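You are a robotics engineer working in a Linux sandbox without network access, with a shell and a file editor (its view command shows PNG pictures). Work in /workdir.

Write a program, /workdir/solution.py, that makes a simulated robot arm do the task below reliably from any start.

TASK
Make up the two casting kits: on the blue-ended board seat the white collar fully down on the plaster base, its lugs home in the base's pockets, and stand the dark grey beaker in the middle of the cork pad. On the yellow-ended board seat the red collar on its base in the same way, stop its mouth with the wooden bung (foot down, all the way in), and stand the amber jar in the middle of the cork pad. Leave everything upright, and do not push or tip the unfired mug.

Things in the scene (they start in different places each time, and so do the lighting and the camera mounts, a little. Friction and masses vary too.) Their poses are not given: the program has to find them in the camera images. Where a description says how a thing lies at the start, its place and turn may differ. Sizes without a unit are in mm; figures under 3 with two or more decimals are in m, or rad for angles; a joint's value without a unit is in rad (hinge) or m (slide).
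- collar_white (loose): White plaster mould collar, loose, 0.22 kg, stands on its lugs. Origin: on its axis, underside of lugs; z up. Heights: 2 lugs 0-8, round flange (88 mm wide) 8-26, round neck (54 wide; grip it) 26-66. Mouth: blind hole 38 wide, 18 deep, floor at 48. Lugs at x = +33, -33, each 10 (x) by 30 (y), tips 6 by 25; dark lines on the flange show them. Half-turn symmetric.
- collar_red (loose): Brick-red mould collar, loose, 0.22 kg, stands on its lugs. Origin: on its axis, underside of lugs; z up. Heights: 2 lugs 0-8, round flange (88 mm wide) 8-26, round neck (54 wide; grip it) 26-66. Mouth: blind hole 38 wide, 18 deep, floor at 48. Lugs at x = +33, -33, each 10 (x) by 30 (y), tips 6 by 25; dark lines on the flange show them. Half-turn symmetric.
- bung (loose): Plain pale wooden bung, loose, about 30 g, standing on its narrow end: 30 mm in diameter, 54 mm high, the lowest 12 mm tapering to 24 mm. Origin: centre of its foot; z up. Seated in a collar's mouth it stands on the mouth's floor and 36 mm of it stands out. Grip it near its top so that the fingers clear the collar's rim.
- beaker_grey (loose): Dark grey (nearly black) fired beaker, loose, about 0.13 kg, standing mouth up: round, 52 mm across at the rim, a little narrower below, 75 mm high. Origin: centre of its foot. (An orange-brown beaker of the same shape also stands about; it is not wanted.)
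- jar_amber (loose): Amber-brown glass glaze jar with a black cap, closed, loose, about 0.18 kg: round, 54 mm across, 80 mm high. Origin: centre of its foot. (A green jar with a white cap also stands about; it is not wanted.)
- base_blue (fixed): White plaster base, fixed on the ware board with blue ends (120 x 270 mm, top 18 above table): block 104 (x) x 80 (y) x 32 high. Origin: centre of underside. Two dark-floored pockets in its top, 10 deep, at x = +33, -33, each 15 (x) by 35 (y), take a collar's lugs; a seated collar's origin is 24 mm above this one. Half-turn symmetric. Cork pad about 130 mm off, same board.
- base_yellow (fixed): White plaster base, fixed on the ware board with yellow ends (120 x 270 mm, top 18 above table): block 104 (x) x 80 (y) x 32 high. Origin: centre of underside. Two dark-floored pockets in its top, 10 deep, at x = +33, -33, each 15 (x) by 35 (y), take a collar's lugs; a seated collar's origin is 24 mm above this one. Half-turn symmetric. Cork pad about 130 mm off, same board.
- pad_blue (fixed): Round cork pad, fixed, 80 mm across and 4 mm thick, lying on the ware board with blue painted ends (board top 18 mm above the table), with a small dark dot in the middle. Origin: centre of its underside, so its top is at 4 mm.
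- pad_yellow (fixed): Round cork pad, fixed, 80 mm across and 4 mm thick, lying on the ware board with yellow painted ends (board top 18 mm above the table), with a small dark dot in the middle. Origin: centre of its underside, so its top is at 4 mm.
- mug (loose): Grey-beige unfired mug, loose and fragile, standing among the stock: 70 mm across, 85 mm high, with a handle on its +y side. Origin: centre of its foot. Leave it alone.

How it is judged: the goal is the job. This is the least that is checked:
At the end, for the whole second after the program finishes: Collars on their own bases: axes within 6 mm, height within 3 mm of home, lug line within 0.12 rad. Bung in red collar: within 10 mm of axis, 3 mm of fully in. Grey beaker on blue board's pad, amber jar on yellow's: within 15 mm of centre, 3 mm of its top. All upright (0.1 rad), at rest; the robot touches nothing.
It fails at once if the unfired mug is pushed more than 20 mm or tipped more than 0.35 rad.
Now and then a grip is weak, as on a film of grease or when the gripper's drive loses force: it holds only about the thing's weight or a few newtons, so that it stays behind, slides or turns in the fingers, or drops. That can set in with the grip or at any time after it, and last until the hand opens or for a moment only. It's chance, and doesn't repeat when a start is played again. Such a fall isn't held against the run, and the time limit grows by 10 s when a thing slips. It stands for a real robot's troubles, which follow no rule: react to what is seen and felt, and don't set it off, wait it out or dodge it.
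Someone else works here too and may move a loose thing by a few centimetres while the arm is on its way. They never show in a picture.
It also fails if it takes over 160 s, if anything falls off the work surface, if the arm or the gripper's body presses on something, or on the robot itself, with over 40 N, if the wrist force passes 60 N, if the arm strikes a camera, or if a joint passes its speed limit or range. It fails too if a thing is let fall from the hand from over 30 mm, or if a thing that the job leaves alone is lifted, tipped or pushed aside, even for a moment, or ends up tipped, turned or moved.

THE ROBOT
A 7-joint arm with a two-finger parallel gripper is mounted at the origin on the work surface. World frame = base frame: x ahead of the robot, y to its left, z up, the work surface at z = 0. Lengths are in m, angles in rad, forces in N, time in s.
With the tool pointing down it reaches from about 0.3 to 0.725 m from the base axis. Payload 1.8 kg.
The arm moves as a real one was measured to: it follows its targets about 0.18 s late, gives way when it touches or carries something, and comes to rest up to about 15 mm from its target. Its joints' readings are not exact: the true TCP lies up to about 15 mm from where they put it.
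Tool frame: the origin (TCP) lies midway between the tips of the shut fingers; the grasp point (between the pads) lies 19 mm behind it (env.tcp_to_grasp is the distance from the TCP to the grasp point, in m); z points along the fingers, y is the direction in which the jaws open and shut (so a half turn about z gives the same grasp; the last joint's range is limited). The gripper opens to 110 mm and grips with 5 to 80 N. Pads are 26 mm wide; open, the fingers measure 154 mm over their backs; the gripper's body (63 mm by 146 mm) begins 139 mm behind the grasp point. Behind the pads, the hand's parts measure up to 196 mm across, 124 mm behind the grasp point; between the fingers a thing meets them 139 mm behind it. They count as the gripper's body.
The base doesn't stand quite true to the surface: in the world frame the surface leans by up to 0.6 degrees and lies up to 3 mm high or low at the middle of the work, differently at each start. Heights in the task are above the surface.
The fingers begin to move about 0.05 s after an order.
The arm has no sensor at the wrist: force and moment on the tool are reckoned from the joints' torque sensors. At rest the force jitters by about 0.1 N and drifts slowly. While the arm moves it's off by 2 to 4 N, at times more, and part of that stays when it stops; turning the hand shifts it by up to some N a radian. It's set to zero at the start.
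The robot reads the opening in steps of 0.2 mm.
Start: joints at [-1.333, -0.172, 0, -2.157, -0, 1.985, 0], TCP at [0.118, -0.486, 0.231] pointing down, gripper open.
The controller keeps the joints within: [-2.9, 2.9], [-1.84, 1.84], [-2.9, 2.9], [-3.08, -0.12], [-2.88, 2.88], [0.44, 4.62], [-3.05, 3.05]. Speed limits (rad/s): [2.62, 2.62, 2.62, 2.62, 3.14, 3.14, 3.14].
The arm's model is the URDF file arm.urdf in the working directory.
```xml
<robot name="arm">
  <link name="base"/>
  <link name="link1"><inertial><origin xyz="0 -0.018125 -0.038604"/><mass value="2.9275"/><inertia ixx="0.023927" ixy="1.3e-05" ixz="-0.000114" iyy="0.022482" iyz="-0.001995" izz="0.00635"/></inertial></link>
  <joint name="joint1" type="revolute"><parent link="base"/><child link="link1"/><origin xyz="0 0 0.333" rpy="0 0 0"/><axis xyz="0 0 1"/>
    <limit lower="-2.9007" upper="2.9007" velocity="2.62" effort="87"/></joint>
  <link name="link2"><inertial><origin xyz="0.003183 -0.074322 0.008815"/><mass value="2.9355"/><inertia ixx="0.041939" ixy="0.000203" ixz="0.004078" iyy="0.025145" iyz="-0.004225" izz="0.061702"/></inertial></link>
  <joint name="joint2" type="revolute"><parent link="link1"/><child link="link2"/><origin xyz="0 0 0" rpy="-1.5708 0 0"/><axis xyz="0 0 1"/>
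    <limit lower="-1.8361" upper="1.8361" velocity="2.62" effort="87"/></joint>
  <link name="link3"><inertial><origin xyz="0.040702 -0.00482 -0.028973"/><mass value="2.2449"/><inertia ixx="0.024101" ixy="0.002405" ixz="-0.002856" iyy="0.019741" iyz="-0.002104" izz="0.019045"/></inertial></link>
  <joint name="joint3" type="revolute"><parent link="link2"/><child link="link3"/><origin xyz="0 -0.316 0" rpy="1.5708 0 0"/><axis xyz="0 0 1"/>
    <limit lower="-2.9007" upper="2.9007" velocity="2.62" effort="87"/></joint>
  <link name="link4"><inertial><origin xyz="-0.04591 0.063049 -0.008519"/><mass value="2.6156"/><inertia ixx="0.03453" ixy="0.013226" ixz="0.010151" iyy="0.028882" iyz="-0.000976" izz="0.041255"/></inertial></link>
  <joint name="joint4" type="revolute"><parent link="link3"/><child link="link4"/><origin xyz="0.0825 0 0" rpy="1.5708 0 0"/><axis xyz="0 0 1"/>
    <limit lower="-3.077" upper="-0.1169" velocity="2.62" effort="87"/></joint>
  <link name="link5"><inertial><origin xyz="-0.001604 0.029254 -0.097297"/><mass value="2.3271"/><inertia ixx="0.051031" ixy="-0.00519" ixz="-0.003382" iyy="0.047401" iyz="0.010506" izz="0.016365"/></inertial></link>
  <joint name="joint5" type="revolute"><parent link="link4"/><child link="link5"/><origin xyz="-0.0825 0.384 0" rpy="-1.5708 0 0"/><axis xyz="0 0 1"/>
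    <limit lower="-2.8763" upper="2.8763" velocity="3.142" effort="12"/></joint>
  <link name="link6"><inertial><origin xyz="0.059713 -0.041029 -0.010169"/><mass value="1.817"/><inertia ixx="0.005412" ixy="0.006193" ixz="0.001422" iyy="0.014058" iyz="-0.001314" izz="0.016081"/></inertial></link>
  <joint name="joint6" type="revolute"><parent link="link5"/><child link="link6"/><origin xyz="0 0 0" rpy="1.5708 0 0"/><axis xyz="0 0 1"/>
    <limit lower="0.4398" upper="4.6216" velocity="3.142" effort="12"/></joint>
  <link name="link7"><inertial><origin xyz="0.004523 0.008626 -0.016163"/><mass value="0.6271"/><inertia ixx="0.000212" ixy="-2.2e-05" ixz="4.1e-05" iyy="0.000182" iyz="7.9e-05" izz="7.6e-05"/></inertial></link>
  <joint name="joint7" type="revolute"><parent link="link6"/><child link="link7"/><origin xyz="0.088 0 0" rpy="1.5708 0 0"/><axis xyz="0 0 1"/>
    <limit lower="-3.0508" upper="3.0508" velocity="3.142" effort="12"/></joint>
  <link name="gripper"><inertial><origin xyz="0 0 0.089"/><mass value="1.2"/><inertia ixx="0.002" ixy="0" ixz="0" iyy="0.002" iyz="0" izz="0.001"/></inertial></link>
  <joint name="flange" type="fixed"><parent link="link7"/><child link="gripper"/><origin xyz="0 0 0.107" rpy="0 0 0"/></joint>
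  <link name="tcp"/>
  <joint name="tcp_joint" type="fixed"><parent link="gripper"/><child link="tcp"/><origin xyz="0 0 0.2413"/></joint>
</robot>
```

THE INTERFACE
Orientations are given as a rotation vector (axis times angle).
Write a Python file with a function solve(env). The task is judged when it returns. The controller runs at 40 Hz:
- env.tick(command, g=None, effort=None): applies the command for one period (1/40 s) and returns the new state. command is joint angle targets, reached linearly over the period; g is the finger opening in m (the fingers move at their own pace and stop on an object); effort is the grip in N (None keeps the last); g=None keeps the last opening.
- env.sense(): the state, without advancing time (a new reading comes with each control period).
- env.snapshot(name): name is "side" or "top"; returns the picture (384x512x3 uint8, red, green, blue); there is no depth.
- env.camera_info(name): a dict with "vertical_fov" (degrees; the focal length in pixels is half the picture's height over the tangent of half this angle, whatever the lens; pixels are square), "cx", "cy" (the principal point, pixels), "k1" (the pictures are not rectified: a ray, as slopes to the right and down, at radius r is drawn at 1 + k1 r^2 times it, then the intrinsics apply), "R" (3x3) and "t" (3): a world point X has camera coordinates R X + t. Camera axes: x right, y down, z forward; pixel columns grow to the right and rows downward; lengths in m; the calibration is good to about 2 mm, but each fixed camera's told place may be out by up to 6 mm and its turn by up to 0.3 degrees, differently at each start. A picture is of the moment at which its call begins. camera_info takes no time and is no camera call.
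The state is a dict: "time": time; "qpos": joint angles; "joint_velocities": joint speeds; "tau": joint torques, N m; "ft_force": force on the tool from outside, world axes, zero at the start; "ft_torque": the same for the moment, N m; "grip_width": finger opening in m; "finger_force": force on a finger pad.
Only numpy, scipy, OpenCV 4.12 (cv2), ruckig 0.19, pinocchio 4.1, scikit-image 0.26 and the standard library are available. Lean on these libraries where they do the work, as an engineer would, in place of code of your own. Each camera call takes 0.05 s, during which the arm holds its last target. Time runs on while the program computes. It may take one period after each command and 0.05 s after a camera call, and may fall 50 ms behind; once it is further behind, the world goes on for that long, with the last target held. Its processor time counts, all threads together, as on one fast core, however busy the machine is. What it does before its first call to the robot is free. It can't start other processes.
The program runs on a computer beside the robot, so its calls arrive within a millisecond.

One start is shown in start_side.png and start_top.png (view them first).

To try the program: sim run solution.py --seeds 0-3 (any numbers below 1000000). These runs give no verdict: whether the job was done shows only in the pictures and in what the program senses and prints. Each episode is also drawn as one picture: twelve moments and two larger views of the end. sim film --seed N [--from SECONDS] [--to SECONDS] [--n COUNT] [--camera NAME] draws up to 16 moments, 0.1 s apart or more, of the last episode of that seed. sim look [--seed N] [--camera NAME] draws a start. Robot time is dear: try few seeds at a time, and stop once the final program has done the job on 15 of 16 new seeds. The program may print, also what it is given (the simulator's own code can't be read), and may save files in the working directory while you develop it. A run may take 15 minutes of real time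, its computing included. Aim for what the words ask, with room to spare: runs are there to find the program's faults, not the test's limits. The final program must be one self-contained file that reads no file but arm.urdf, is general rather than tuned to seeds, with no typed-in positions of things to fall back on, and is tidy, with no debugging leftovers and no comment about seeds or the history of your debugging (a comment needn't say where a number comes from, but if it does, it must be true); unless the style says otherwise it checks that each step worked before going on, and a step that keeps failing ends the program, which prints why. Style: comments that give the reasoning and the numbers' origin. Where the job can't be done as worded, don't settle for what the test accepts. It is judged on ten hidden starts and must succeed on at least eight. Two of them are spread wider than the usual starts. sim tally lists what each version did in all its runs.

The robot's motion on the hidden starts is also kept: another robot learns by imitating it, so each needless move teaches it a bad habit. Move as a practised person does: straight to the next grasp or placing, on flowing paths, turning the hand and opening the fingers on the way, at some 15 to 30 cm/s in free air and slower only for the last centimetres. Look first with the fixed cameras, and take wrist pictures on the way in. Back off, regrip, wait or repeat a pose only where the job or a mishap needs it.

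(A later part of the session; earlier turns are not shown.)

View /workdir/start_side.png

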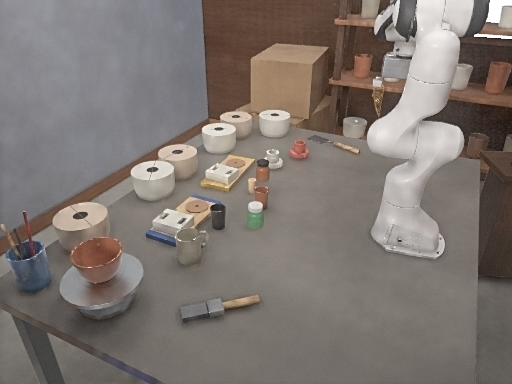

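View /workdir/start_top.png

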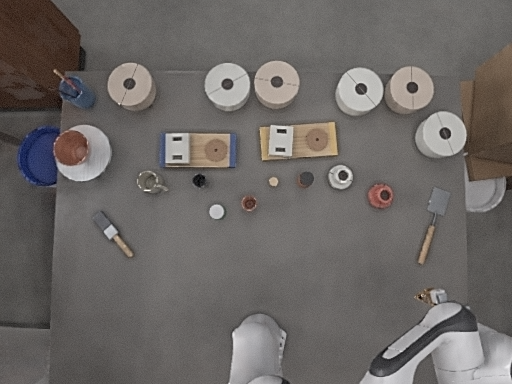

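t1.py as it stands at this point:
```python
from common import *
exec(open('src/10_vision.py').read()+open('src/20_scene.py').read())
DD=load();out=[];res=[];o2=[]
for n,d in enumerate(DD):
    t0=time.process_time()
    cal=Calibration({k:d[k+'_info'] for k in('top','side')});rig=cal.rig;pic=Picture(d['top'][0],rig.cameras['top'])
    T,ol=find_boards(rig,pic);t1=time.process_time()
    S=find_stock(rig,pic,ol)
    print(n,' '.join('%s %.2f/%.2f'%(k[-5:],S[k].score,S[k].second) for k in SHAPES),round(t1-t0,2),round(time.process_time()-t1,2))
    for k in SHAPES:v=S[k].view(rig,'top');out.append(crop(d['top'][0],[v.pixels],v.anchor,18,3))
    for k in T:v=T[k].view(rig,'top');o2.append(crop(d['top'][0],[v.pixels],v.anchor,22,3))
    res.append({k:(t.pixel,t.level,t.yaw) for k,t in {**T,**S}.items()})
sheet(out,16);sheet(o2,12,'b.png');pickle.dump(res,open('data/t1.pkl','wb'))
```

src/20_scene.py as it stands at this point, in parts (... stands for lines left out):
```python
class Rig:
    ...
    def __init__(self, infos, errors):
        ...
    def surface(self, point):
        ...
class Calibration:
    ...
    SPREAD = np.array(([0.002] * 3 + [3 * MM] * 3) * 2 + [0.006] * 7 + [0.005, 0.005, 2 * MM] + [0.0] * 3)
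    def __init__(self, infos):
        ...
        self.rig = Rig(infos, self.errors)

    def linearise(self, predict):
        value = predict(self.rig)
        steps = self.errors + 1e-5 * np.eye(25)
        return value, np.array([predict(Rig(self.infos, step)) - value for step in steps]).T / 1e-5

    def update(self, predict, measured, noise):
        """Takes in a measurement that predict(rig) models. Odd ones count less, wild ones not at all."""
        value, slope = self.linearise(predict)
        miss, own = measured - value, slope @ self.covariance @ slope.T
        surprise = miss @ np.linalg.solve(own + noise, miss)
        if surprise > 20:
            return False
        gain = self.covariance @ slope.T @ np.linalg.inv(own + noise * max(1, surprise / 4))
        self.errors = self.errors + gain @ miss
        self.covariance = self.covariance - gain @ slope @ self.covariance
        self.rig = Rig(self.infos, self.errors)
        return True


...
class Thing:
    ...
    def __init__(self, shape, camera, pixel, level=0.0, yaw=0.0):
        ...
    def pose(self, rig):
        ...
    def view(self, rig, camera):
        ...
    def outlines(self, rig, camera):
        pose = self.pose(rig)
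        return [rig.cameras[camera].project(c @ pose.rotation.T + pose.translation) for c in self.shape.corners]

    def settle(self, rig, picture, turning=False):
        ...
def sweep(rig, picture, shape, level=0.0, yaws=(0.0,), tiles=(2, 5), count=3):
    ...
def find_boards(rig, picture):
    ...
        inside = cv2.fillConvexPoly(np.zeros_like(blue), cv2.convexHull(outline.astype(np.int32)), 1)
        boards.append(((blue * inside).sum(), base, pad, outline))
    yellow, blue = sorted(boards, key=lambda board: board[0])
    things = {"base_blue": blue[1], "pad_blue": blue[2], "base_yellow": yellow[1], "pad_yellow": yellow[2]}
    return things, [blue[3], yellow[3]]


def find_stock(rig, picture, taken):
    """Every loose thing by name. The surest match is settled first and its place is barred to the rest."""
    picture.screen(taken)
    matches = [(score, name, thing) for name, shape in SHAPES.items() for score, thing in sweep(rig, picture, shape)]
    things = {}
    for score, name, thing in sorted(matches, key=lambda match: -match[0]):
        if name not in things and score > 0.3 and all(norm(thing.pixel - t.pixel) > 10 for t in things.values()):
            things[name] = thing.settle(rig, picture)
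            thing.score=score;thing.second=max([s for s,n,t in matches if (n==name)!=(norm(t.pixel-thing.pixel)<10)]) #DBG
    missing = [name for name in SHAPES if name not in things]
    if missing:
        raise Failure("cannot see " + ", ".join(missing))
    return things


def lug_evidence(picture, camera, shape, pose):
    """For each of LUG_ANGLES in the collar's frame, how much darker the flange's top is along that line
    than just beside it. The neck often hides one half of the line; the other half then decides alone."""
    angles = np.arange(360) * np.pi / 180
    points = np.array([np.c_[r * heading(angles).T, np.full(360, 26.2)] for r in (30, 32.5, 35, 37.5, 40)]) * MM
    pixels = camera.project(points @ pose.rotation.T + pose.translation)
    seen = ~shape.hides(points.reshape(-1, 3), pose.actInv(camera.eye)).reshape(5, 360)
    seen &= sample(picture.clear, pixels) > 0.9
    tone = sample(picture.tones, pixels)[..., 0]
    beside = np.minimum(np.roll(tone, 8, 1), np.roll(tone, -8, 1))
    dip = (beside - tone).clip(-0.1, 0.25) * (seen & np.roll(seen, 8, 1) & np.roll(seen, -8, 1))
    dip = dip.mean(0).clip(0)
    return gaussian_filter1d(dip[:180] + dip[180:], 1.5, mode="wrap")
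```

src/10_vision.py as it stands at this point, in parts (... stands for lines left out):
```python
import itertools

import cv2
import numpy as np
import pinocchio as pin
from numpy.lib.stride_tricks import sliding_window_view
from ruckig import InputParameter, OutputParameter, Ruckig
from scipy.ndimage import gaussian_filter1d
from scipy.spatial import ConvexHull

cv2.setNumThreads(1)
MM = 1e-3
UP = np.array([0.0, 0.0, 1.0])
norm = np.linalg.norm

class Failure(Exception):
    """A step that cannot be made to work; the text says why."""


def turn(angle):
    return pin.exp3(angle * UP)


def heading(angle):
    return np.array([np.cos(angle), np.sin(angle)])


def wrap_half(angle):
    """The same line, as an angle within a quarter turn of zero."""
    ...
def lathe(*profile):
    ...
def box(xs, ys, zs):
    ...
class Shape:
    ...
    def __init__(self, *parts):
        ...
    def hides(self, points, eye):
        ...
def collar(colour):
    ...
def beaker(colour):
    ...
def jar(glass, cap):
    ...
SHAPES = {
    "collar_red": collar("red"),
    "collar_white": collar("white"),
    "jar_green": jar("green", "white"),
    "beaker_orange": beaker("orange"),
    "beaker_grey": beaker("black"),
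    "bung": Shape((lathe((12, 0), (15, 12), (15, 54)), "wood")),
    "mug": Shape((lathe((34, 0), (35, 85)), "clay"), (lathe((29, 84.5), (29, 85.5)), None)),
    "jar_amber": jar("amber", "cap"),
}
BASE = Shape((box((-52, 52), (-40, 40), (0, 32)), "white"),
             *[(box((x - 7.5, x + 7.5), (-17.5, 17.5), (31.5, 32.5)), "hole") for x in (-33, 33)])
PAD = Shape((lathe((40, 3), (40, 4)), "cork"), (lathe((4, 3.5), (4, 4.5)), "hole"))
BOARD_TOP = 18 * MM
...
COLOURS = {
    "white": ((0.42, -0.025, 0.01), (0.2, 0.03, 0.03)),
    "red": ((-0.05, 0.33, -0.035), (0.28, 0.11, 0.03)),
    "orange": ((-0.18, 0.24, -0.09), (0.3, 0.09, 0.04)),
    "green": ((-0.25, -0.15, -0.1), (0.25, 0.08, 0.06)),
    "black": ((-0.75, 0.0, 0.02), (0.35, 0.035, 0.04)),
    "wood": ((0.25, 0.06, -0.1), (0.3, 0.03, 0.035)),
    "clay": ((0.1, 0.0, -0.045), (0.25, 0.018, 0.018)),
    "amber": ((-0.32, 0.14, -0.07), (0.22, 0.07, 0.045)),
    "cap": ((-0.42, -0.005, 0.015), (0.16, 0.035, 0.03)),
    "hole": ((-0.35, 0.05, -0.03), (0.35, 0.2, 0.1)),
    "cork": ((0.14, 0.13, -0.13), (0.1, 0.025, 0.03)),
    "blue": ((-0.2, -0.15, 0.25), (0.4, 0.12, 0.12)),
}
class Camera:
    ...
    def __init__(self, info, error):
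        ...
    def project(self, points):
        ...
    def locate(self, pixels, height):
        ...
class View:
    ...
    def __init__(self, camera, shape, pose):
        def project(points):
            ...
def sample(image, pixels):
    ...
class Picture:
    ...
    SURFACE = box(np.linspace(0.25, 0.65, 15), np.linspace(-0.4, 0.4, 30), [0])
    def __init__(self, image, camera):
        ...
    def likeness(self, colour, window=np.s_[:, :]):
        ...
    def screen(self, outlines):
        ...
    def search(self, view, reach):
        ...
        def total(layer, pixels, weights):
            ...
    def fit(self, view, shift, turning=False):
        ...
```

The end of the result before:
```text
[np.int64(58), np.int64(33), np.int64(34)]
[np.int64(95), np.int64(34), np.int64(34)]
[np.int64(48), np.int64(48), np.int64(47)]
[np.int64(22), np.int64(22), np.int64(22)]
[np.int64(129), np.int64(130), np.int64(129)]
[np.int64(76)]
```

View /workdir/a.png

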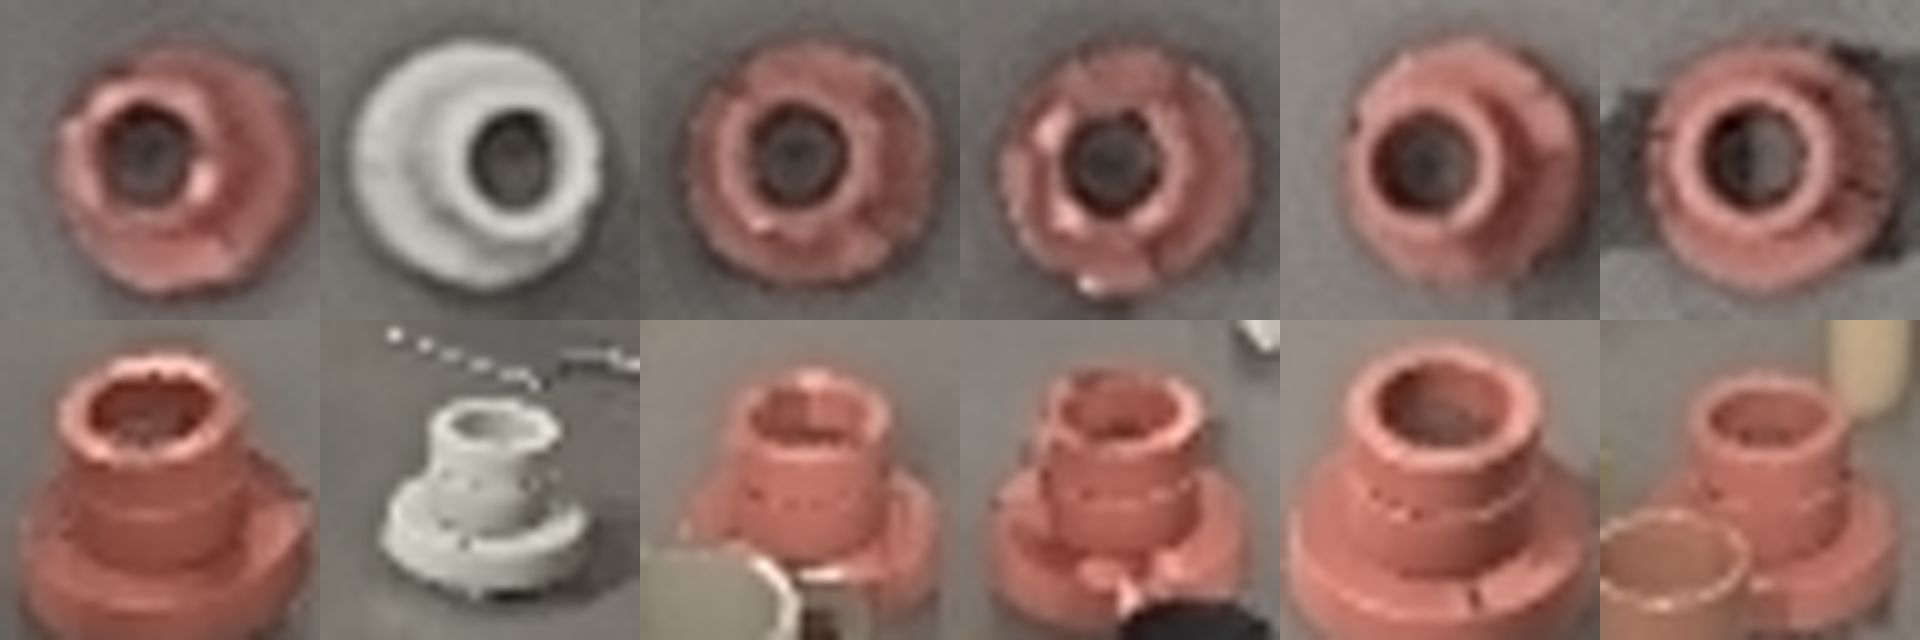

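```bash
cd /workdir; python3 - <<'E'
s=open('src/20_scene.py').read()
a=s.index('def find_stock');b=s.index('def lug_evidence')
s=s[:a]+'''def find_stock(rig, top, side):
    """Every loose thing by name. From above the grey beaker and the black cap look alike, as do the red
    things, so the side picture has a say too, and names are dealt out to places for the best total."""
    names, places, matches = list(SHAPES), [], {}
    for row, name in enumerate(names):
        for score, thing in sweep(rig, top, SHAPES[name], count=4):
            column = next((i for i, pixel in enumerate(places) if norm(thing.pixel - pixel) < 10), len(places))
            if column == len(places):
                places.append(thing.pixel)
            if score > 0.3:
                matches[row, column] = score + 0.5 * side.search(thing.view(rig, "side"), (5, 4))[0].max(), thing
    table = np.zeros((len(names), len(names) + len(places)))
    for cell, (score, _) in matches.items():
        table[cell] = score
    things = {}
    for cell in zip(*linear_sum_assignment(table, maximize=True)):
        if cell not in matches:
            raise Failure(f"cannot see the {names[cell[0]]}")
        things[names[cell[0]]] = matches[cell][1].settle(rig, top)
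    return things


'''+s[b:]
s=s.replace('''"""For each of LUG_ANGLES in the collar's frame, how''','''"""For each whole degree of a half turn in the collar's frame, how''').replace("dip = dip.mean(0).clip(0)","dip = (dip.mean(0) - 0.01).clip(0)")
s=s.replace('''        return [rig.cameras[camera].project(c @ pose.rotation.T + pose.translation) for c in self.shape.corners]''','''        return [rig.cameras[camera].project(placed(pose, corners)) for corners in self.shape.corners]''')
s=s.replace("camera.project(points @ pose.rotation.T + pose.translation)","camera.project(placed(pose, points))")
open('src/20_scene.py','w').write(s)
s=open('src/10_vision.py').read()
s=s.replace("camera.project(points @ pose.rotation.T + pose.translation)","camera.project(placed(pose, points))")
s=s.replace('def heading','''def placed(pose, points):
    return points @ pose.rotation.T + pose.translation


def heading''').replace("from scipy.spatial","from scipy.optimize import linear_sum_assignment\nfrom scipy.spatial").replace("import itertools","import functools\nimport itertools").replace("OutputParameter, Ruckig","OutputParameter, Ruckig, Synchronization")
s=s.replace('''    "blue":''','''    "finger": ((-0.1, 0.13, -0.22), (0.4, 0.06, 0.1)),
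    "blue":''')
open('src/10_vision.py','w').write(s)
E
cat >> src/30_hand.py <<'E'


def hand_rotation(yaw, tilt):
    """Pointing down with the tool's x axis at `yaw`, then leaned by `tilt` about the jaws' axis."""
    return turn(yaw) @ pin.exp3(np.array([0, tilt, 0.0])) @ np.diag([1.0, -1, -1])


# The hand as it shows in pictures, measured there. The dark disc tops the wrist and is in link 6's frame.
DISC = Shape((lathe((33, -0.3), (33, 0))[:, [0, 2, 1]] @ turn(0.075) + [87, 76.7, 0], "cap"))
BODY = Shape((box((-23.5, 23.5), (-72, 72), (-158, -230)), None), (lathe((31, -230), (31, -245)), None),
             (lathe((42, -245), (44, -300)), None))


@functools.cache
def fingers(opening_mm):
    wedge = np.vstack([box((-13, 13), (0, thick), [z]) for thick, z in ((5, -2), (34, -72), (39.5, -119.5))])
    carrier = box((-13, 13), (12, 42.5), (-119.5, -144.5))
    return Shape(*[((part + [0, opening_mm / 2, 0]) * [1, side, 1], colour)
                   for part, colour in ((wedge, "finger"), (carrier, None)) for side in (1, -1)])


# Generous hulls of the arm's links, by link number, to tell which pixels the arm hides.
HULLS = [(4, box((-145, 60), (-60, 135), (-65, 110))), (5, box((-55, 55), (-60, 90), (-270, -130))),
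         (5, box((-50, 50), (50, 135), (-200, 50))), (5, box((-50, 50), (-50, 60), (-50, 50))),
         (6, box((-50, 135), (-55, 85), (-48, 55))), (7, lathe((85, 60), (85, 100))[::4]),
         (7, box((-28, 28), (-76, 76), (107, 192)))]


# ---------------------------------------------------------------------------------------------
# Moving the arm
# ---------------------------------------------------------------------------------------------

PERIOD = 0.025


class Arm:
    """Steers the true hand along a jerk-limited path in (x, y, z, yaw, tilt).

    The arm acts like springs and dampers, in the joints and at the tool, with dry friction in the joints.
    The figures below are fitted to logged motion. Feeding them forward takes out most of the lag and of
    the resting error, and feedback on the joint readings takes out the rest."""

    JOINT_SPRING, TOOL_SPRING = np.diag([40, 30, 50, 25, 35, 25, 10]), np.diag([400] * 3 + [12] * 3)
    JOINT_DAMPER, TOOL_DAMPER = np.diag([6, 6.3, 7, 6.3, 3, 2.7, 1.5]), np.diag([35] * 3 + [1.5] * 3)
    FRICTION = np.array([0.66, 1.16, 0.5, 1.18, 0.4, 0.43, 0.41])
    MOVING = [0, 1, 3, 4, 5, 6]  # joint 3 stays at zero, which keeps the elbow up

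    def __init__(self, env, calibration):
        self.env, self.calibration, self.state = env, calibration, env.sense()
        joints = np.array(self.state["qpos"])
        pose = tcp_pose(joints)
        self.path = np.r_[pose.translation, np.arctan2(pose.rotation[1, 0], pose.rotation[0, 0]), 0]
        self.speed, self.acceleration, self.target = np.zeros(5), np.zeros(5), self.path.copy()
        self.ruckig, self.request, self.answer = Ruckig(5, PERIOD), InputParameter(5), OutputParameter(5)
        self.request.synchronization = Synchronization.No
        self.request.max_acceleration, self.request.max_jerk = [0.7, 0.7, 0.8, 3.5, 2], [4, 4, 6, 18, 10]
        self.planned = [joints] * 4
        self.offsets, self.integral = np.zeros((2, 7)), np.zeros(7)
        self.opening, self.effort, self.climb, self.yielding = 0.11, 40.0, 0.2, False
        self.force, self.behind = np.zeros(3), 1

    @property
    def time(self):
        return self.state["time"]

    def pose(self, rig=None):
        return tcp_pose(self.state["qpos"] + (rig or self.calibration.rig).offsets)

    def advance(self):
        """Plans one more period. The level axes are turned to point at the target, so the way is straight."""
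        way = self.target - self.path
        frame = np.eye(5)
        frame[:3, :3] = turn(np.arctan2(way[1], way[0]))
        request, answer = self.request, self.answer
        request.max_velocity = [0.28, 0.28, self.climb, 1.4, 0.8]
        request.current_position, request.target_position = np.zeros(5), way @ frame
        request.current_velocity, request.current_acceleration = self.speed @ frame, self.acceleration @ frame
        self.ruckig.update(request, answer)
        self.path = self.path + frame @ answer.new_position
        self.speed, self.acceleration = frame @ answer.new_velocity, frame @ answer.new_acceleration
        # A new calibration is eased in through two lags, so that it does not jolt the arm.
        self.offsets += 0.2 * (np.array([self.calibration.rig.offsets, self.offsets[0]]) - self.offsets)
        joints, rotation = self.planned[-1] + self.offsets[1], hand_rotation(*self.path[3:])
        for _ in range(3):
            pose = tcp_pose(joints)
            miss = np.r_[self.path[:3] - pose.translation, pin.log3(rotation @ pose.rotation.T)]
            rows = jacobian(joints)[:, self.MOVING]
            joints[self.MOVING] += rows.T @ np.linalg.solve(rows @ rows.T + 1e-5 * np.eye(6), miss)
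        self.planned = self.planned[1:] + [joints - self.offsets[1]]

    def step(self, hold_next=False):
        """One control period. Before a camera call the target is set a little ahead, as it will be held."""
        for _ in range(self.behind):
            self.advance()
        self.behind = 1
        due, before, last, goal = self.planned  # the arm answers three periods late
        speed, acceleration = (goal - last) / PERIOD, (goal - 2 * last + before) / PERIOD ** 2
        joints = self.state["qpos"]
        error, rows = due - joints, jacobian(joints)
        torque = ((self.JOINT_DAMPER + rows.T @ self.TOOL_DAMPER @ rows) @ speed
                  + pin.crba(MODEL, DATA, joints) @ acceleration
                  + 0.7 * self.FRICTION * np.tanh((speed + 3 * error) / 0.02))
        if not self.yielding:
            self.integral = (self.integral + 2.5 * PERIOD * error).clip(-0.03, 0.03)
        command = (goal + np.linalg.solve(self.JOINT_SPRING + rows.T @ self.TOOL_SPRING @ rows, torque)
                   + error.clip(-0.04, 0.04) + self.integral + hold_next * PERIOD * speed)
        command = command.clip(MODEL.lowerPositionLimit + 0.03, MODEL.upperPositionLimit - 0.03)
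        self.state = self.env.tick(command, self.opening, self.effort)
        self.force += 0.4 * (self.state["ft_force"] - self.force)

    def snapshot(self, camera):
        """A picture, and the joint readings that go with it (pictures lag the readings by about 7 ms)."""
        self.step(hold_next=True)
        joints = self.state["qpos"] - 0.007 * self.state["joint_velocities"]
        image = self.env.snapshot(camera)
        self.state, self.behind = self.env.sense(), 3
        return image, joints

    def stop_here(self):
        """Makes the present pose the plan, which takes the load off whatever the hand leans on."""
        self.path[:3] = self.pose().translation
        self.target, self.speed, self.acceleration = self.path.copy(), np.zeros(5), np.zeros(5)
        self.planned = [np.array(self.state["qpos"])] * 4
        self.advance()
        self.planned = self.planned[-1:] * 4
E
cat > src/40_watch.py <<'E'


# ---------------------------------------------------------------------------------------------
# Keeping track of the scene
# ---------------------------------------------------------------------------------------------

class Grip:
    """A thing in the hand: where it stood when the fingers shut, centred between them, plus any slide."""

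    def __init__(self, name, thing, joints, width):
        self.name, self.thing, self.joints, self.width = name, thing, joints, width

    def in_hand(self, rig):
        pose = tcp_pose(self.joints + rig.offsets).actInv(self.thing.pose(rig))
        pose.translation = pose.translation * [1, 0, 1] + rig.slide
        return pose

    def pose(self, rig, joints):
        return tcp_pose(joints + rig.offsets) * self.in_hand(rig)


class Scene:
    """Where everything is. Every picture taken on the way refines the calibration and follows the things."""

    def __init__(self, env):
        images = {name: env.snapshot(name) for name in ("top", "side")}
        self.calibration = Calibration({name: env.camera_info(name) for name in images})
        top, side = (Picture(images[name], self.rig.cameras[name]) for name in ("top", "side"))
        self.things, self.boards = find_boards(self.rig, top)
        top.screen(self.boards)
        self.things.update(find_stock(self.rig, top, side))
        self.grip, self.seen = None, dict.fromkeys(self.things, 0.0)
        self.lugs = {name: {} for name in self.things if "collar" in name}
        self.clutter = self.find_clutter(top)
        top.screen([])
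        for name, thing in self.things.items():
            if "pad" not in name:
                side.screen(self.cover("side", thing.pose(self.rig).translation, name))
                self.sight(side, "side", thing.shape, thing.pose, (6, 5), 0.4, 0.15)
        for name in self.lugs:
            side.screen(self.cover("side", self.place(name), name))
            for camera, picture in (("top", top), ("side", side)):
                self.read_lugs(name, picture, camera, self.things[name].pose(self.rig), camera)

    @property
    def rig(self):
        return self.calibration.rig

    def place(self, name):
        return self.things[name].pose(self.rig).translation

    def standing(self):
        """The things that are not in the hand."""
        return {name: thing for name, thing in self.things.items() if not (self.grip and self.grip.name == name)}

    def find_clutter(self, top):
        """Points with strong edges that belong to nothing known: the mug's handle, tools, the other ware."""
        top.screen(self.boards + [o for thing in self.things.values() for o in thing.outlines(self.rig, "top")])
        busy = (top.strength > 0.06 ** 2) & (cv2.erode(top.clear, np.ones((3, 3))) > 0)
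        points = self.rig.cameras["top"].locate(np.argwhere(busy)[:, ::-1].astype(float), 50 * MM)
        return points[(abs(points[:, :2] - [0.5, 0]) < [0.3, 0.65]).all(1), :2]

    def cover(self, camera, point, name=None, joints=None, opening=0.0):
        """Outlines of what may stand between a camera and the named thing at `point`."""
        rig, lens = self.rig, self.rig.cameras[camera]
        outlines = []

        def nearer(other, slack=0.0):
            return norm((other - lens.eye)[:2]) < norm((point - lens.eye)[:2]) + slack

        for other, thing in self.standing().items():
            if other != name and "pad" not in other:
                place = thing.pose(rig).translation
                if norm((place - point)[:2]) < 5 * MM:  # stacked: the upper one hides the lower
                    hides = place[2] > point[2]
                else:
                    hides = camera == "side" and nearer(place) and norm(place - point) < 0.3
                if hides and place[2] + thing.shape.height > point[2]:
                    outlines += thing.outlines(rig, camera)
        if joints is not None:
            joints = joints + rig.offsets
            outlines += [lens.project(placed(link_pose(joints, link), hull * MM)) for link, hull in HULLS]
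            for part in fingers(0).corners:
                corners = placed(tcp_pose(joints), part + [0, np.sign(part[:, 1].mean()) * opening / 2, 0])
                if camera == "top" or nearer(corners.mean(0), 12 * MM):
                    outlines.append(lens.project(corners))
        return outlines

    def sight(self, picture, camera, shape, pose, reach, least, doubt):
        """Looks for a shape near pose(rig) and tells the calibration where it showed. `doubt` is the
        model's own error in pixels. Returns whether it was seen there."""
        view = View(self.rig.cameras[camera], shape, pose(self.rig))
        scores, shares, shifts = picture.search(view, reach)
        best = scores.argmax()
        if shares[best] < 0.4 or scores[best] < least * shares[best]:
            return False
        shift, noise = picture.fit(view, shifts[best])
        return self.calibration.update(lambda rig: rig.cameras[camera].project(pose(rig).act(shape.centre)),
                                       view.anchor + shift, noise + doubt ** 2 * np.eye(2))

    def read_lugs(self, name, picture, camera, pose, key):
        """The lug lines are thinner than a pixel and can vanish in one view, so all views are pooled.
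        Pictures of a collar at rest repeat each other and share a key."""
        self.lugs[name][key] = lug_evidence(picture, self.rig.cameras[camera], SHAPES[name], pose)

    def lug_angle(self, name):
        evidence = sum(self.lugs[name].values())
        around = np.arange(-5, 6) + evidence.argmax()
        return np.radians(np.average(around, weights=evidence[around % 180] ** 2 + 1e-12))

    def follow(self, name, picture, camera, joints, opening, time):
        """Confirms a standing thing's place, or finds it again if it has been moved by up to 5 cm."""
        thing, lens = self.things[name], self.rig.cameras[camera]
        pose = thing.pose(self.rig)
        picture.screen(self.cover(camera, pose.translation, name, joints, opening))
        view = View(lens, thing.shape, pose)
        across = 50 * MM * lens.focal / norm(pose.translation - lens.eye)
        scores, shares, shifts = picture.search(view, (across, across * (1 if camera == "top" else 0.6)))
        here = norm(shifts, axis=1) < 1.5
        best = scores.argmax()
        if shares[best] < 0.45 or scores[best] < 0.5 * shares[best]:
            return
        if not here[best] and (scores[best] < scores[here].max() + 0.1 or shares[here].max() < 0.35):
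            return
        shift, _ = picture.fit(view, shifts[best])
        moved = norm(shift) > 1.0
        whole = shares[best] > 0.9
        if moved or (camera == "top" and whole):
            self.things[name] = thing = Thing(thing.shape, camera, view.anchor + shift, thing.level, thing.yaw)
            thing.settle(self.rig, picture)
        if moved: dbg(f"{name} moved by {(self.place(name)-pose.translation)*1e3} {camera} sc {scores[best]:.2f} here {scores[here].max():.2f} share {shares[best]:.2f}") #DBG
        self.seen[name] = time
        if name in self.lugs and (moved or whole):
            if moved:  # it may have been turned as well, so older views count for less
                self.lugs[name] = {"old": 0.4 * sum(self.lugs[name].values())}
            self.read_lugs(name, picture, camera, thing.pose(self.rig), camera)

    def look(self, arm, camera, names):
        """Takes a picture on the move: calibrates on the hand, then checks the held and the named things."""
        image, joints = arm.snapshot(camera)
        opening, lens = arm.state["grip_width"], self.rig.cameras[camera]
        picture, hand = Picture(image, lens), tcp_pose(joints + self.rig.offsets)
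        # Offsets are allowed to wander a little, for whatever bending the model leaves out.
        self.calibration.covariance[12:19, 12:19] += 0.00015 ** 2 * np.eye(7)

        def tool(rig):
            return tcp_pose(joints + rig.offsets)

        if camera == "top":
            self.sight(picture, camera, DISC, lambda rig: link_pose(joints + rig.offsets, 6), (12, 12), 0.6, 0.4)
        else:
            self.sight(picture, camera, BODY, tool, (5, 5), 0.15, 0.35)
            if self.grip or abs(opening - arm.opening) < 1 * MM:
                held = self.grip.thing.shape.corners if self.grip else []
                picture.screen(self.cover(camera, hand.translation) + [
                    lens.project(placed(self.grip.pose(self.rig, joints), corners)) for corners in held])
                self.sight(picture, camera, fingers(round(opening / MM)), tool, (4, 4), 0.3, 0.35)
            if self.grip:
                self.watch_grip(picture, joints, opening, arm.time)
        for name in names:
            self.follow(name, picture, camera, joints, opening, arm.time)

    def watch_grip(self, picture, joints, opening, time):
        """Measures where the held thing sits in the fingers."""
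        grip = self.grip
        shape, pose = grip.thing.shape, grip.pose(self.rig, joints)
        picture.screen(self.cover("side", pose.translation, grip.name, joints, opening))
        view = View(self.rig.cameras["side"], shape, pose)
        scores, shares, shifts = picture.search(view, (4, 10))
        best, here = scores.argmax(), norm(shifts, axis=1) < 1.5
        dbg(f"  held {shifts[best]} {scores[best]:.2f} here {scores[here].max():.2f} share {shares[best]:.2f} fit {picture.fit(view,shifts[best])[0]} slide {self.rig.slide*1e3}",2) #DBG
        reach = (2, 2)
        if scores[best] > max(0.5 * shares[best], scores[here].max() + 0.06):
            self.calibration.covariance[22:, 22:] += np.diag([5 * MM, 0, 15 * MM]) ** 2  # it has slid
            reach = (4, 10)
        if self.sight(picture, "side", shape, lambda rig: grip.pose(rig, joints), reach, 0.4, 0.25):
            if grip.name in self.lugs:
                self.read_lugs(grip.name, picture, "side", grip.pose(self.rig, joints), time)

    def take(self, name, arm):
        self.grip = Grip(name, self.things[name], np.array(arm.state["qpos"]), arm.state["grip_width"])
        self.calibration.reset_slide(np.array([1.2, 0.3, 1.0]) * MM)

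    def leave(self, arm, level):
        """The held thing is now standing where the hand has it, `level` above the surface."""
        grip, rig = self.grip, self.rig
        pose, shape = grip.pose(rig, arm.state["qpos"]), grip.thing.shape
        centre = np.r_[pose.translation[:2], rig.surface(pose.translation) + level + shape.centre[2]]
        yaw = np.arctan2(pose.rotation[1, 0], pose.rotation[0, 0])
        self.things[grip.name] = Thing(shape, "top", rig.cameras["top"].project(centre), level, yaw)
        self.grip = None
E
python3 - <<'E'
s=open('/workdir/src/20_scene.py').read()
s=s.replace('''    def update(self, predict''','''    def reset_slide(self, spread):
        self.errors[22:], self.covariance[22:], self.covariance[:, 22:] = 0, 0, 0
        self.covariance[22:, 22:] = np.diag(spread ** 2)
        self.rig = Rig(self.infos, self.errors)

    def update(self, predict''')
open('/workdir/src/20_scene.py','w').write(s)
E
cat > src/50_job.py <<'E'


# ---------------------------------------------------------------------------------------------
# The job
# ---------------------------------------------------------------------------------------------

# name: (what it goes on, height of its origin over that one's, width where gripped, height of the fingertips)
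# The fingertips stay 6 to 7 mm above a collar's flange, and above the collar's rim with the bung home.
JOBS = {
    "collar_white": ("base_blue", 24 * MM, 54 * MM, 33 * MM),
    "collar_red": ("base_yellow", 24 * MM, 54 * MM, 33 * MM),
    "bung": ("collar_red", 48 * MM, 30 * MM, 25 * MM),
    "beaker_grey": ("pad_blue", 4 * MM, 52 * MM, 42 * MM),
    "jar_amber": ("pad_yellow", 4 * MM, 54 * MM, 34 * MM),
}
MARGIN = 20 * MM  # kept from things in passing, sideways and above
TAPER = 0.45  # a finger thickens by this much per unit of height above its tip


class Mishap(Exception):
    """A step went wrong in a way that looking again and retrying can mend."""


class Worker:
    def __init__(self, env):
        self.scene = Scene(env)
        self.arm = Arm(env, self.scene.calibration)
        self.next_look, self.looks = 0.0, 0
        self.unchecked = []

    # ----- planning -----

    def order(self, names):
        """The order with the least empty travel in which the red collar comes before the bung."""
        scene = self.scene
        start = {name: scene.place(name) for name in names}
        end = {name: scene.place("base_yellow" if name == "bung" else JOBS[name][0]) for name in names}

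        def travel(order):
            if {"bung", "collar_red"} <= set(order) and order.index("bung") < order.index("collar_red"):
                return np.inf
            stops = [self.arm.path[:3]] + [end[name] for name in order]
            return sum(norm(start[name] - stop) for name, stop in zip(order, stops))

        return min(itertools.permutations(names), key=travel)

    def obstacles(self, *leaving_out):
        """Rows of x, y, radius and top height. The mug's radius takes in its handle, whichever way it points."""
        rows = []
        for name, thing in self.scene.standing().items():
            if name not in leaving_out:
                x, y, z = thing.pose(self.scene.rig).translation
                rows.append([x, y, 65 * MM if name == "mug" else thing.shape.radius, z + thing.shape.height])
        return np.array(rows)

    def room(self, tip, yaws, opening, *leaving_out):
        """For each yaw, the gap between the open fingers, with their tips at `tip`, and the nearest thing."""
        scene, points = self.scene, []
        for name, thing in scene.standing().items():
            if name not in leaving_out:
                points.append(placed(thing.pose(scene.rig), np.vstack(thing.shape.corners + [thing.shape.edges[::7, :3]])))
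        known = np.vstack(points) - tip
        known = known[(known[:, 2] > -5 * MM) & (norm(known[:, :2], axis=1) < 0.14)]
        vague = scene.clutter - tip[:2]
        vague = vague[norm(vague, axis=1) < 0.14]
        vague = np.c_[vague, np.full(len(vague), max(0, 70 * MM - tip[2]))]

        def gap(points):
            along = abs(points[:, :2] @ heading(yaws)) - 13 * MM
            out = abs(points[:, :2] @ heading(yaws + np.pi / 2)) - opening / 2 - 5 * MM - TAPER * points[:, 2:].clip(0)
            return np.hypot(along.clip(0), out.clip(0)).min(0, initial=0.1)

        # Clutter may be a mere shadow, so a known thing at the same distance weighs more.
        return np.minimum(gap(known), gap(vague) + 6 * MM)

    def choose_yaw(self, point, cost):
        """The hand's yaw at `point` with the least cost, counting the turn of the wrist it takes."""
        path = self.arm.path
        bearing = np.arctan2(point[1], point[0])
        yaws = bearing + np.linspace(-2.2, 2.2, 89)
        unturned = path[3] + bearing - np.arctan2(path[1], path[0])
        effort = 0.5 * abs(yaws - unturned) + 0.5 * abs(yaws - path[3]) + 0.3 * (yaws - bearing) ** 2
        return yaws[(cost(yaws) + effort).argmin()]

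    def tightness(self, *where):
        return 8 * (1 - self.room(*where) / (30 * MM)).clip(0) ** 2

    def plan_grasp(self, name):
        """The yaw and opening for a grasp. A collar's grasp also fixes the hand's yaw at the base."""
        scene = self.scene
        support, rise, width, height = JOBS[name]
        tip, there = scene.place(name) + height * UP, scene.place(support) + (rise + height) * UP
        sight = tip - scene.rig.cameras["side"].eye

        def cost(yaws):
            # With the jaws across the side camera's view the fingers hide least of the thing.
            total = self.tightness(tip, yaws, width + 30 * MM, name)
            total += 0.8 * np.sin(yaws - np.arctan2(sight[1], sight[0])) ** 2
            if name in scene.lugs:
                final = yaws + wrap_half(scene.things[support].yaw - scene.things[name].yaw - scene.lug_angle(name))
                total += self.tightness(there, final, width + 20 * MM, name, support)
                total += 10 * (abs(final - np.arctan2(there[1], there[0])) - 2.4).clip(0)
            return total

        yaw = self.choose_yaw(tip, cost)
        spare = self.room(tip, np.array([yaw]), width, name)[0]
        return yaw, width + np.clip(2 * (spare - 10 * MM), 16 * MM, 40 * MM).round(3)

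    def safe_height(self, obstacles, start, end):
        """The lowest height of the fingertips that clears everything on the straight way from start to end."""
        way = end - start
        share = ((obstacles[:, :2] - start) @ way / (way @ way + 1e-12)).clip(0, 1)
        gap = norm(obstacles[:, :2] - start - share[:, None] * way, axis=1) - obstacles[:, 2] - MARGIN
        tops = obstacles[:, 3] + MARGIN
        half = max(self.arm.state["grip_width"], self.arm.opening) / 2 + 8 * MM
        needed = (tops - (gap - half).clip(0) / TAPER).max()
        grip = self.scene.grip
        if grip:
            hanging = grip.in_hand(self.scene.rig).translation[2]
            needed = max(needed, tops[gap < grip.thing.shape.radius].max(initial=MARGIN) + hanging)
        return needed

    # ----- moving -----

    def tick(self, watch=(), interval=0.3):
        """One control period, with a picture when one is due. Notices at once if the hand has emptied."""
        arm, scene = self.arm, self.scene
        if arm.time >= self.next_look:
            self.next_look, self.looks = arm.time + interval, self.looks + 1
            if self.looks % 3 == 1:
                scene.look(arm, "top", [name for name in scene.standing() if name in SHAPES])
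            else:
                scene.look(arm, "side", watch)
        else:
            arm.step()
        if scene.grip and arm.state["grip_width"] < scene.grip.width - 8 * MM:
            raise Mishap(f"the {scene.grip.name} slipped out of the fingers")
        if norm(arm.force) > 30:
            raise Mishap("the hand ran into something")

    def travel(self, aim, done, watch=(), opening=None, slow=0.0):
        """Goes to aim() = (x, y, z, yaw, tilt) in one arc: up as far as needed, across, and straight down,
        each part beginning before the last has ended. aim() may change on the way. The last `slow` metres
        of the descent are at a crawl. Ends when done() holds over the goal."""
        arm, deadline, descending = self.arm, self.arm.time + 12, False
        while arm.time < deadline:
            goal, obstacles, path = aim(), self.obstacles(), arm.path
            way = goal[:2] - path[:2]
            limit = 8 * MM if descending else 6 * MM + 0.12 * norm(arm.speed[:2])
            descending = norm(way) < max(limit, 0.6 * (path[2] - goal[2] - 45 * MM)) and abs(goal[3:] - path[3:]).max() < 0.3
            if descending:
                arm.target, arm.climb = goal, np.clip(4.5 * (path[2] - goal[2] - slow), 0.035 if slow else 0.2, 0.2)
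                if done():
                    return
            else:
                ahead = path[:2] + way * min(1, (30 * MM + 0.35 * norm(arm.speed[:2])) / (norm(way) + 1e-9))
                clear = path[2] + 0.15 * max(arm.speed[2], 0) > self.safe_height(obstacles, path[:2], ahead) - 12 * MM
                if clear:
                    arm.target = goal.copy()
                elif norm(arm.target[:2] - path[:2]) > 0.25 * norm(arm.speed[:2]) + 2 * MM:
                    arm.target[:2] = path[:2] + 0.25 * arm.speed[:2]
                arm.target[2], arm.climb = max(self.safe_height(obstacles, path[:2], goal[:2]), goal[2]), 0.22
                if clear and opening:
                    arm.opening = opening()
            self.tick(watch)
        raise Mishap("the hand did not get to where it was going")

    def wait(self, until, longest):
        deadline = self.arm.time + longest
        while not until() and self.arm.time < deadline:
            self.arm.step()
        return until()

    def let_go(self, opening):
        arm = self.arm
        arm.opening = opening
        self.wait(lambda: arm.state["grip_width"] > opening - 8 * MM, 1.0)

    # ----- picking and placing -----

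    def pick(self, name):
        arm, scene = self.arm, self.scene
        _, _, width, height = JOBS[name]
        plan = {"for": np.full(3, np.inf)}
        calm = []

        def aim():
            place = scene.place(name)
            if norm(place - plan["for"]) > 12 * MM:
                plan["for"], (plan["yaw"], plan["opening"]) = place, self.plan_grasp(name)
                dbg(f"plan {name} {place*1e3} yaw {plan['yaw']:.2f} open {plan['opening']}") #DBG
            return np.r_[place + height * UP, plan["yaw"], 0]

        def arrived():
            arm.opening = plan["opening"]
            calm.append(arm.force[2])
            if arm.force[2] > calm[0] + 9:
                raise Mishap(f"the fingers came down on something at the {name}")
            return norm(arm.path[:3] - arm.target[:3]) < 3 * MM

        self.travel(aim, arrived, [name] + self.unchecked[-1:], lambda: plan["opening"])
        dbg(f"close {name} err {(arm.pose().translation-arm.target[:3])*1e3} seen {scene.seen[name]:.2f} f {np.ptp(calm):.1f}") #DBG
        arm.opening, widths = 0.0, []

        def shut():
            widths.append(arm.state["grip_width"])
            return len(widths) > 6 and widths[-4] - widths[-1] < 0.5 * MM

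        self.wait(shut, 1.5)
        dbg(f"shut w {widths[-1]*1e3:.1f} ff {arm.state['finger_force']:.1f} err {(arm.pose().translation-arm.target[:3])*1e3}") #DBG
        if abs(widths[-1] - width) > 5 * MM:
            raise Mishap(f"the fingers shut to {widths[-1] / MM:.0f} mm at the {name}")
        scene.take(name, arm)

    def put(self, name):
        arm, scene = self.arm, self.scene
        support, rise, width, height = JOBS[name]
        grip = scene.grip
        there = scene.place(support) + (rise + height) * UP
        yaw = self.choose_yaw(there, lambda yaws: self.tightness(there, yaws, width + 20 * MM, support))
        start_yaw, calm = arm.path[3], []

        def gap():
            """How far the thing's origin is above its home."""
            return grip.pose(scene.rig, arm.state["qpos"]).translation[2] - scene.place(support)[2] - rise

        def aim():
            held, final = grip.in_hand(scene.rig), yaw
            if name in scene.lugs:
                lug = hand_rotation(start_yaw, 0) @ held.rotation @ turn(scene.lug_angle(name))[:, 0]
                final = start_yaw + wrap_half(scene.things[support].yaw - np.arctan2(lug[1], lug[0]))
                if norm(arm.speed[:2]) > 0.05 or calm:  # once under way, keep to the nearer of the two turns
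                    final = arm.target[3] + wrap_half(final - arm.target[3])
            # Aimed below home, so that it is touch that ends the descent.
            return np.r_[scene.place(support) + (rise - 12 * MM) * UP - hand_rotation(final, 0) @ held.translation, final, 0]

        entry = {"bung": 18 * MM}.get(name, 8 * MM if name in scene.lugs else 0)

        def touched():
            above = gap()
            if above > entry + 5 * MM or not calm:
                calm.append(arm.force[2])
                return False
            if not arm.yielding: dbg(f"entry gap {above*1e3:.1f} err {(arm.pose().translation-arm.target[:3])[:2]*1e3} f {arm.force}") #DBG
            arm.yielding, self.next_look = True, arm.time + 0.1
            return arm.force[2] > np.mean(calm[-5:]) + 4.5 or above < -5 * MM or arm.path[2] < arm.target[2] + MM

        self.travel(aim, touched, [support] if name == "bung" else [], slow=12 * MM + min(entry, 8 * MM) + 4 * MM)
        dbg(f"touch {name} gap {gap()*1e3:.1f} err {(arm.pose().translation-arm.target[:3])*1e3} f {arm.force} calm {np.mean(calm[-5:]):.1f} slide {scene.rig.slide*1e3} off {scene.rig.offsets*1e3}") #DBG
        arm.stop_here()
        scene.leave(arm, scene.things[support].level + rise)
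        self.let_go(width + 24 * MM)
        arm.yielding = False

    def run(self):
        for name in self.order(list(JOBS)):
            self.pick(name)
            self.put(name)
            self.unchecked.append(name)
        self.travel(lambda: np.r_[0.33, -0.25, 0.2, self.arm.path[3], 0], lambda: True)
        self.wait(lambda: False, 0.5)


def solve(env):
    try:
        Worker(env).run()
    except (Failure, Mishap) as failure:
        print("Stopped:", failure)
E
cat > src/90_dbg.py <<'E'


import pickle, time as _t, os
np.set_printoptions(precision=1, suppress=True, linewidth=170)
LEVEL=int(open('level').read())
class Rec:
    def __init__(s,env):s.env=env;s.log=[];s.shots=[];s.s=None;s.msgs=[]
    def __getattr__(s,k):return getattr(s.env,k)
    def tick(s,c,g=None,e=None):
        s.s=s.env.tick(c,g,e);w=REC.w;s.log.append(dict(s.s,cmd=c,g=g,path=w.arm.path.copy(),target=w.arm.target.copy(),off=w.scene.rig.offsets.copy(),held=w.scene.grip and w.scene.grip.name));return s.s
    def snapshot(s,n):
        st=s.env.sense();im=s.env.snapshot(n);s.shots.append((n,st,im));return im
def dbg(m,l=1):
    m='%.2f %s'%(REC.s['time'] if REC.s else 0,m);REC.msgs.append(m)
    if l<=LEVEL:print(m)
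def solve(env):
    global REC
    REC=r=Rec(env)
    try:
        r.w=w=Worker(r)
        try:w.run()
        except (Failure,Mishap) as f:dbg('STOPPED %s'%f,0)
        if os.path.exists('final'):
            sc=w.scene;pic=Picture(r.snapshot('top'),sc.rig.cameras['top']);pic.screen(sc.cover('top',np.zeros(3),None,w.arm.state['qpos'],.08));r.snapshot('side');l='END'
            for n,(sup,rise,_,_) in JOBS.items():
                t=sc.things[n];s,sh,sf=pic.search(t.view(sc.rig,'top'),(3,3))
                if sh.max()>.8:t=Thing(t.shape,'top',t.view(sc.rig,'top').anchor+sf[s.argmax()],t.level).settle(sc.rig,pic)
                l+=' %s %s(%.1f)'%(n[-4:],(t.pose(sc.rig).translation-sc.place(sup))[:2]*1e3,s.max())
            dbg(l,0)
    finally:
        pickle.dump(dict(log=r.log,shots=r.shots,msgs=r.msgs,top_info=env.camera_info('top'),side_info=env.camera_info('side')),open('data/run_%d.pkl'%_t.time_ns(),'wb'))
        print('file',max(f for f in os.listdir('data') if f.startswith('run_')))
E
cat > build.sh <<'E'
cat src/*.py > dev.py
cat src/[0-8]*.py | grep -v '#DBG' > solution.py
E
echo 2 > level; touch final; sh build.sh; sim run dev.py --seeds 40
```

```text
seed 40: ran (29.79 s, 1.84 s of it while the program computed)
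  peaks (forces smoothed over 0.04 s; joint_speed as a share of its limit): {'wrist_N': 14.79, 'joint_speed': 0.56}
  printed:
    0.00 plan collar_red [ 475.4 -291.4    1.3] yaw -1.30 open 0.079
    0.68 beaker_orange moved by [ 1.2 -4.6  0. ] top sc 0.73 here 0.73 share 1.00
    0.68 beaker_grey moved by [-4.1 -2.2  0. ] top sc 0.88 here 0.88 share 1.00
    1.60 beaker_grey moved by [ 4.4 -2.3 -0. ] top sc 0.88 here 0.88 share 1.00
    2.50 beaker_grey moved by [-4.5  0.2  0. ] top sc 0.70 here 0.70 share 0.77
    3.02 close collar_red err [0.1 0.2 2.5] seen 2.85 f 3.8
    3.27 shut w 51.2 ff 40.0 err [ 1.  -0.4 -0.5]
    3.30   held [ 1 -1] 0.18 here 0.18 share 0.32 fit [-0.1 -1.2] slide [0. 0. 0.]
    3.90   held [ 1 -1] 0.52 here 0.52 share 0.68 fit [ 0.4 -1. ] slide [0. 0. 0.]
    4.20   held [-1  0] 0.51 here 0.51 share 0.72 fit [-0.2 -0.2] slide [ 0.7  0.  -1.1]
    4.50 beaker_orange moved by [-2.2  3.8 -0. ] top sc 0.69 here 0.69 share 1.00
    4.80   held [ 0 -1] 0.38 here 0.38 share 0.71 fit [-0.2 -0.8] slide [ 0.8 -0.  -1.3]
    5.10   held [0 0] 0.32 here 0.32 share 0.66 fit [-0.2 -0.3] slide [ 1.3  0.  -1.8]
    5.40 beaker_grey moved by [ 5.7  1.3 -0. ] top sc 0.90 here 0.90 share 1.00
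    5.70   held [-1  1] 0.34 here 0.34 share 0.69 fit [-0.6  0.4] slide [ 1.7  0.  -2. ]
    6.00   held [ 0 -1] 0.32 here 0.32 share 0.66 fit [-0.1 -0.5] slide [ 2.  -0.  -1.9]
    6.00 entry gap 8.6 err [1.9 0.4] f [ 1.9 -0.9 -2.5]
    6.60 touch collar_red gap 2.3 err [ 1.2  1.  14.3] f [ 0.7 -0.4  3.5] calm -2.0 slide [ 2.1  0.  -2. ] off [ 1.   3.1  2.2 -9.4  1.1 -5.4  0. ]
    6.75 plan jar_amber [514.  328.7  -3. ] yaw -0.53 open 0.092
    6.78 beaker_grey moved by [-1.7  4.1 -0. ] top sc 0.90 here 0.90 share 1.00
    7.67 beaker_grey moved by [ 1.6 -3.9  0. ] top sc 0.90 here 0.90 share 1.00
    8.57 beaker_grey moved by [-4.9  4.1  0. ] top sc 0.93 here 0.93 share 1.00
    8.70 close jar_amber err [-2.5 -0.1  2.7] seen 8.03 f 2.8
    8.97 shut w 50.8 ff 40.0 err [ 0.3  1.2 -0.1]
    9.00   held [-1 -2] 0.37 here 0.27 share 0.68 fit [-0.6 -1.9] slide [0. 0. 0.]
    9.30   held [0 0] 0.43 here 0.43 share 0.71 fit [-0.3 -0. ] slide [ 2.8 -0.  -5.1]
    9.62 beaker_grey moved by [ 4.9 -5.  -0. ] top sc 0.84 here 0.84 share 1.00
    9.93   held [0 0] 0.25 here 0.25 share 0.70 fit [0. 0.] slide [ 3.6 -0.  -4.7]
    10.25   held [-1 -1] 0.24 here 0.24 share 0.64 fit [ 0.1 -0.3] slide [ 3.5 -0.  -4.8]
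    10.40 entry gap 3.5 err [  3.6 -10.3] f [ 0.7 -3.4 -2.3]
    10.90 touch jar_amber gap -1.7 err [ 2.8 -0.9 10.3] f [-0.4 -0.3  4. ] calm -0.5 slide [ 3.5 -0.  -4.8] off [-0.5  3.5  3.5 -9.4  2.4 -4.2 -0. ]
    11.05 plan bung [431.  247.4  -1.6] yaw -1.23 open 0.052
    11.07 beaker_grey moved by [-1.9  4.9 -0. ] top sc 0.92 here 0.92 share 1.00
    12.03 beaker_orange moved by [ 0.7  3.  -0. ] top sc 0.70 here 0.70 share 1.00
    12.03 beaker_grey moved by [ 1.8 -4.   0. ] top sc 0.87 here 0.87 share 1.00
    12.95 beaker_grey moved by [-4.8  3.3  0. ] top sc 0.89 here 0.89 share 1.00
    13.35 close bung err [-0.1 -0.6  6.4] seen 13.32 f 5.1
    13.57 shut w 26.8 ff 40.0 err [1.4 0.3 6.2]
    13.60   held [0 0] 0.41 here 0.41 share 0.48 fit [-0.5 -0.2] slide [0. 0. 0.]
    13.91 beaker_grey moved by [ 4.8 -3.3 -0. ] top sc 0.84 here 0.84 share 1.00
    14.22   held [0 0] 0.45 here 0.45 share 0.45 fit [ 0.3 -0.3] slide [ 0.1 -0.1 -0.3]
    14.53   held [1 0] 0.47 here 0.47 share 0.47 fit [ 0.6 -0.1] slide [ 0.4 -0.  -0.5]
    14.82 beaker_grey moved by [-1.5  4.  -0. ] top sc 0.90 here 0.90 share 1.00
    15.14   held [0 0] 0.35 here 0.35 share 0.43 fit [ 0.3 -0. ] slide [ 0.6  0.  -0.5]
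    15.44   held [0 0] 0.36 here 0.36 share 0.45 fit [0.4 0. ] slide [ 0.7  0.1 -0.4]
    15.77 beaker_grey moved by [ 1.7 -4.4  0. ] top sc 0.83 here 0.83 share 1.00
    16.00 entry gap 22.2 err [-1.1  3.5] f [ 0.   0.2 -0.2]
    16.70 touch bung gap 2.5 err [ 0.3  1.7 14.5] f [-0.1  0.1  4.8] calm 0.2 slide [ 0.8  0.1 -0.4] off [-1.2  3.   4.4 -9.9  3.8 -4.7  0.1]
    16.85 plan collar_white [545.9   1.   -0.8] yaw -1.15 open 0.072
    17.50 beaker_grey moved by [-4.8 -0.9  0. ] top sc 0.91 here 0.91 share 1.00
    18.69 close collar_white err [0.5 2.7 5.6] seen 18.17 f 5.2
    18.92 shut w 51.2 ff 40.0 err [-0.1 -1.6  2.9]
    18.94   held [0 0] 0.54 here 0.54 share 0.62 fit [-0.4 -0. ] slide [0. 0. 0.]
    19.24   held [ 1 -1] 0.56 here 0.56 share 0.65 fit [ 0.5 -0.6] slide [-0.  -0.1 -0. ]
    19.54 beaker_grey moved by [ 4.2 -1.  -0. ] top sc 0.87 here 0.87 share 1.00
    19.85   held [0 0] 0.56 here 0.56 share 0.81 fit [-0.3 -0. ] slide [ 0.4 -0.  -0.5]
    20.15   held [0 0] 0.55 here 0.55 share 0.73 fit [-0.2  0.2] slide [ 0.7 -0.  -0.5]
    20.45 beaker_orange moved by [-0.1 -3.8  0. ] top sc 0.72 here 0.72 share 1.00
    20.75   held [ 3 10] 0.55 here 0.51 share 0.94 fit [ 2.6 10.1] slide [ 0.9 -0.1 -0.3]
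    20.98 entry gap 12.7 err [-2.4 -8.8] f [ 1.  -3.4 -1.1]
    21.50 touch collar_white gap -0.0 err [ 0.3 -0.9 12. ] f [-1.2 -1.5  4.6] calm -1.3 slide [ 1.1 -0.1 -0.2] off [-1.2  3.8  5.9 -8.7  5.5 -4.9  0.1]
    21.65 plan beaker_grey [ 512.6 -181.6    0.4] yaw -1.09 open 0.081
    21.98 beaker_orange moved by [ 0.2  4.5 -0. ] top sc 0.71 here 0.71 share 1.00
    22.88 beaker_orange moved by [ 2.1 -4.   0. ] top sc 0.71 here 0.71 share 1.00
    22.88 mug moved by [-0.3 -0.2  0. ] top sc 0.55 here 0.55 share 1.00
    23.48 close beaker_grey err [-0.2 -0.1  2.8] seen 23.53 f 2.5
    23.78 shut w 47.3 ff 39.9 err [-0.5  0.  -2.6]
    23.81 beaker_orange moved by [-3.1  2.8  0. ] top sc 0.66 here 0.66 share 1.00
    24.12   held [0 0] 0.63 here 0.63 share 0.55 fit [-0.1 -0.4] slide [0. 0. 0.]
    24.42   held [0 0] 0.56 here 0.56 share 0.54 fit [-0.3 -0.3] slide [ 0.4 -0.  -0.6]
    25.02   held [0 0] 0.56 here 0.56 share 0.69 fit [ 0.1 -0.5] slide [ 0.7 -0.1 -0.9]
    25.34   held [0 0] 0.54 here 0.54 share 0.70 fit [-0.1 -0.3] slide [ 0.7 -0.  -1.3]
    25.49 entry gap 4.2 err [2.2 4.2] f [ 1.5 -1.  -0.9]
    25.54 touch beaker_grey gap -2.4 err [4.4 2.4 9.6] f [-1.8  0.7  9.4] calm 0.4 slide [ 0.9 -0.  -1.5] off [-1.4  3.7  6.2 -8.8  5.4 -4.5  0.1]
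    27.59 beaker_orange moved by [-1.5  4.9 -0. ] top sc 0.59 here 0.59 share 0.95
    28.32 END hite [-0.9  1.2](0.9) _red [0.5 3.2](0.6) bung [-2.3  2.2](0.7) grey [ 5.  -0.5](0.4) mber [1.2 2. ](0.6)
    file run_1799220459164593425.pkl
seed 40 drawn, picture: /workdir/pics/film_34_40.png
1 run
```

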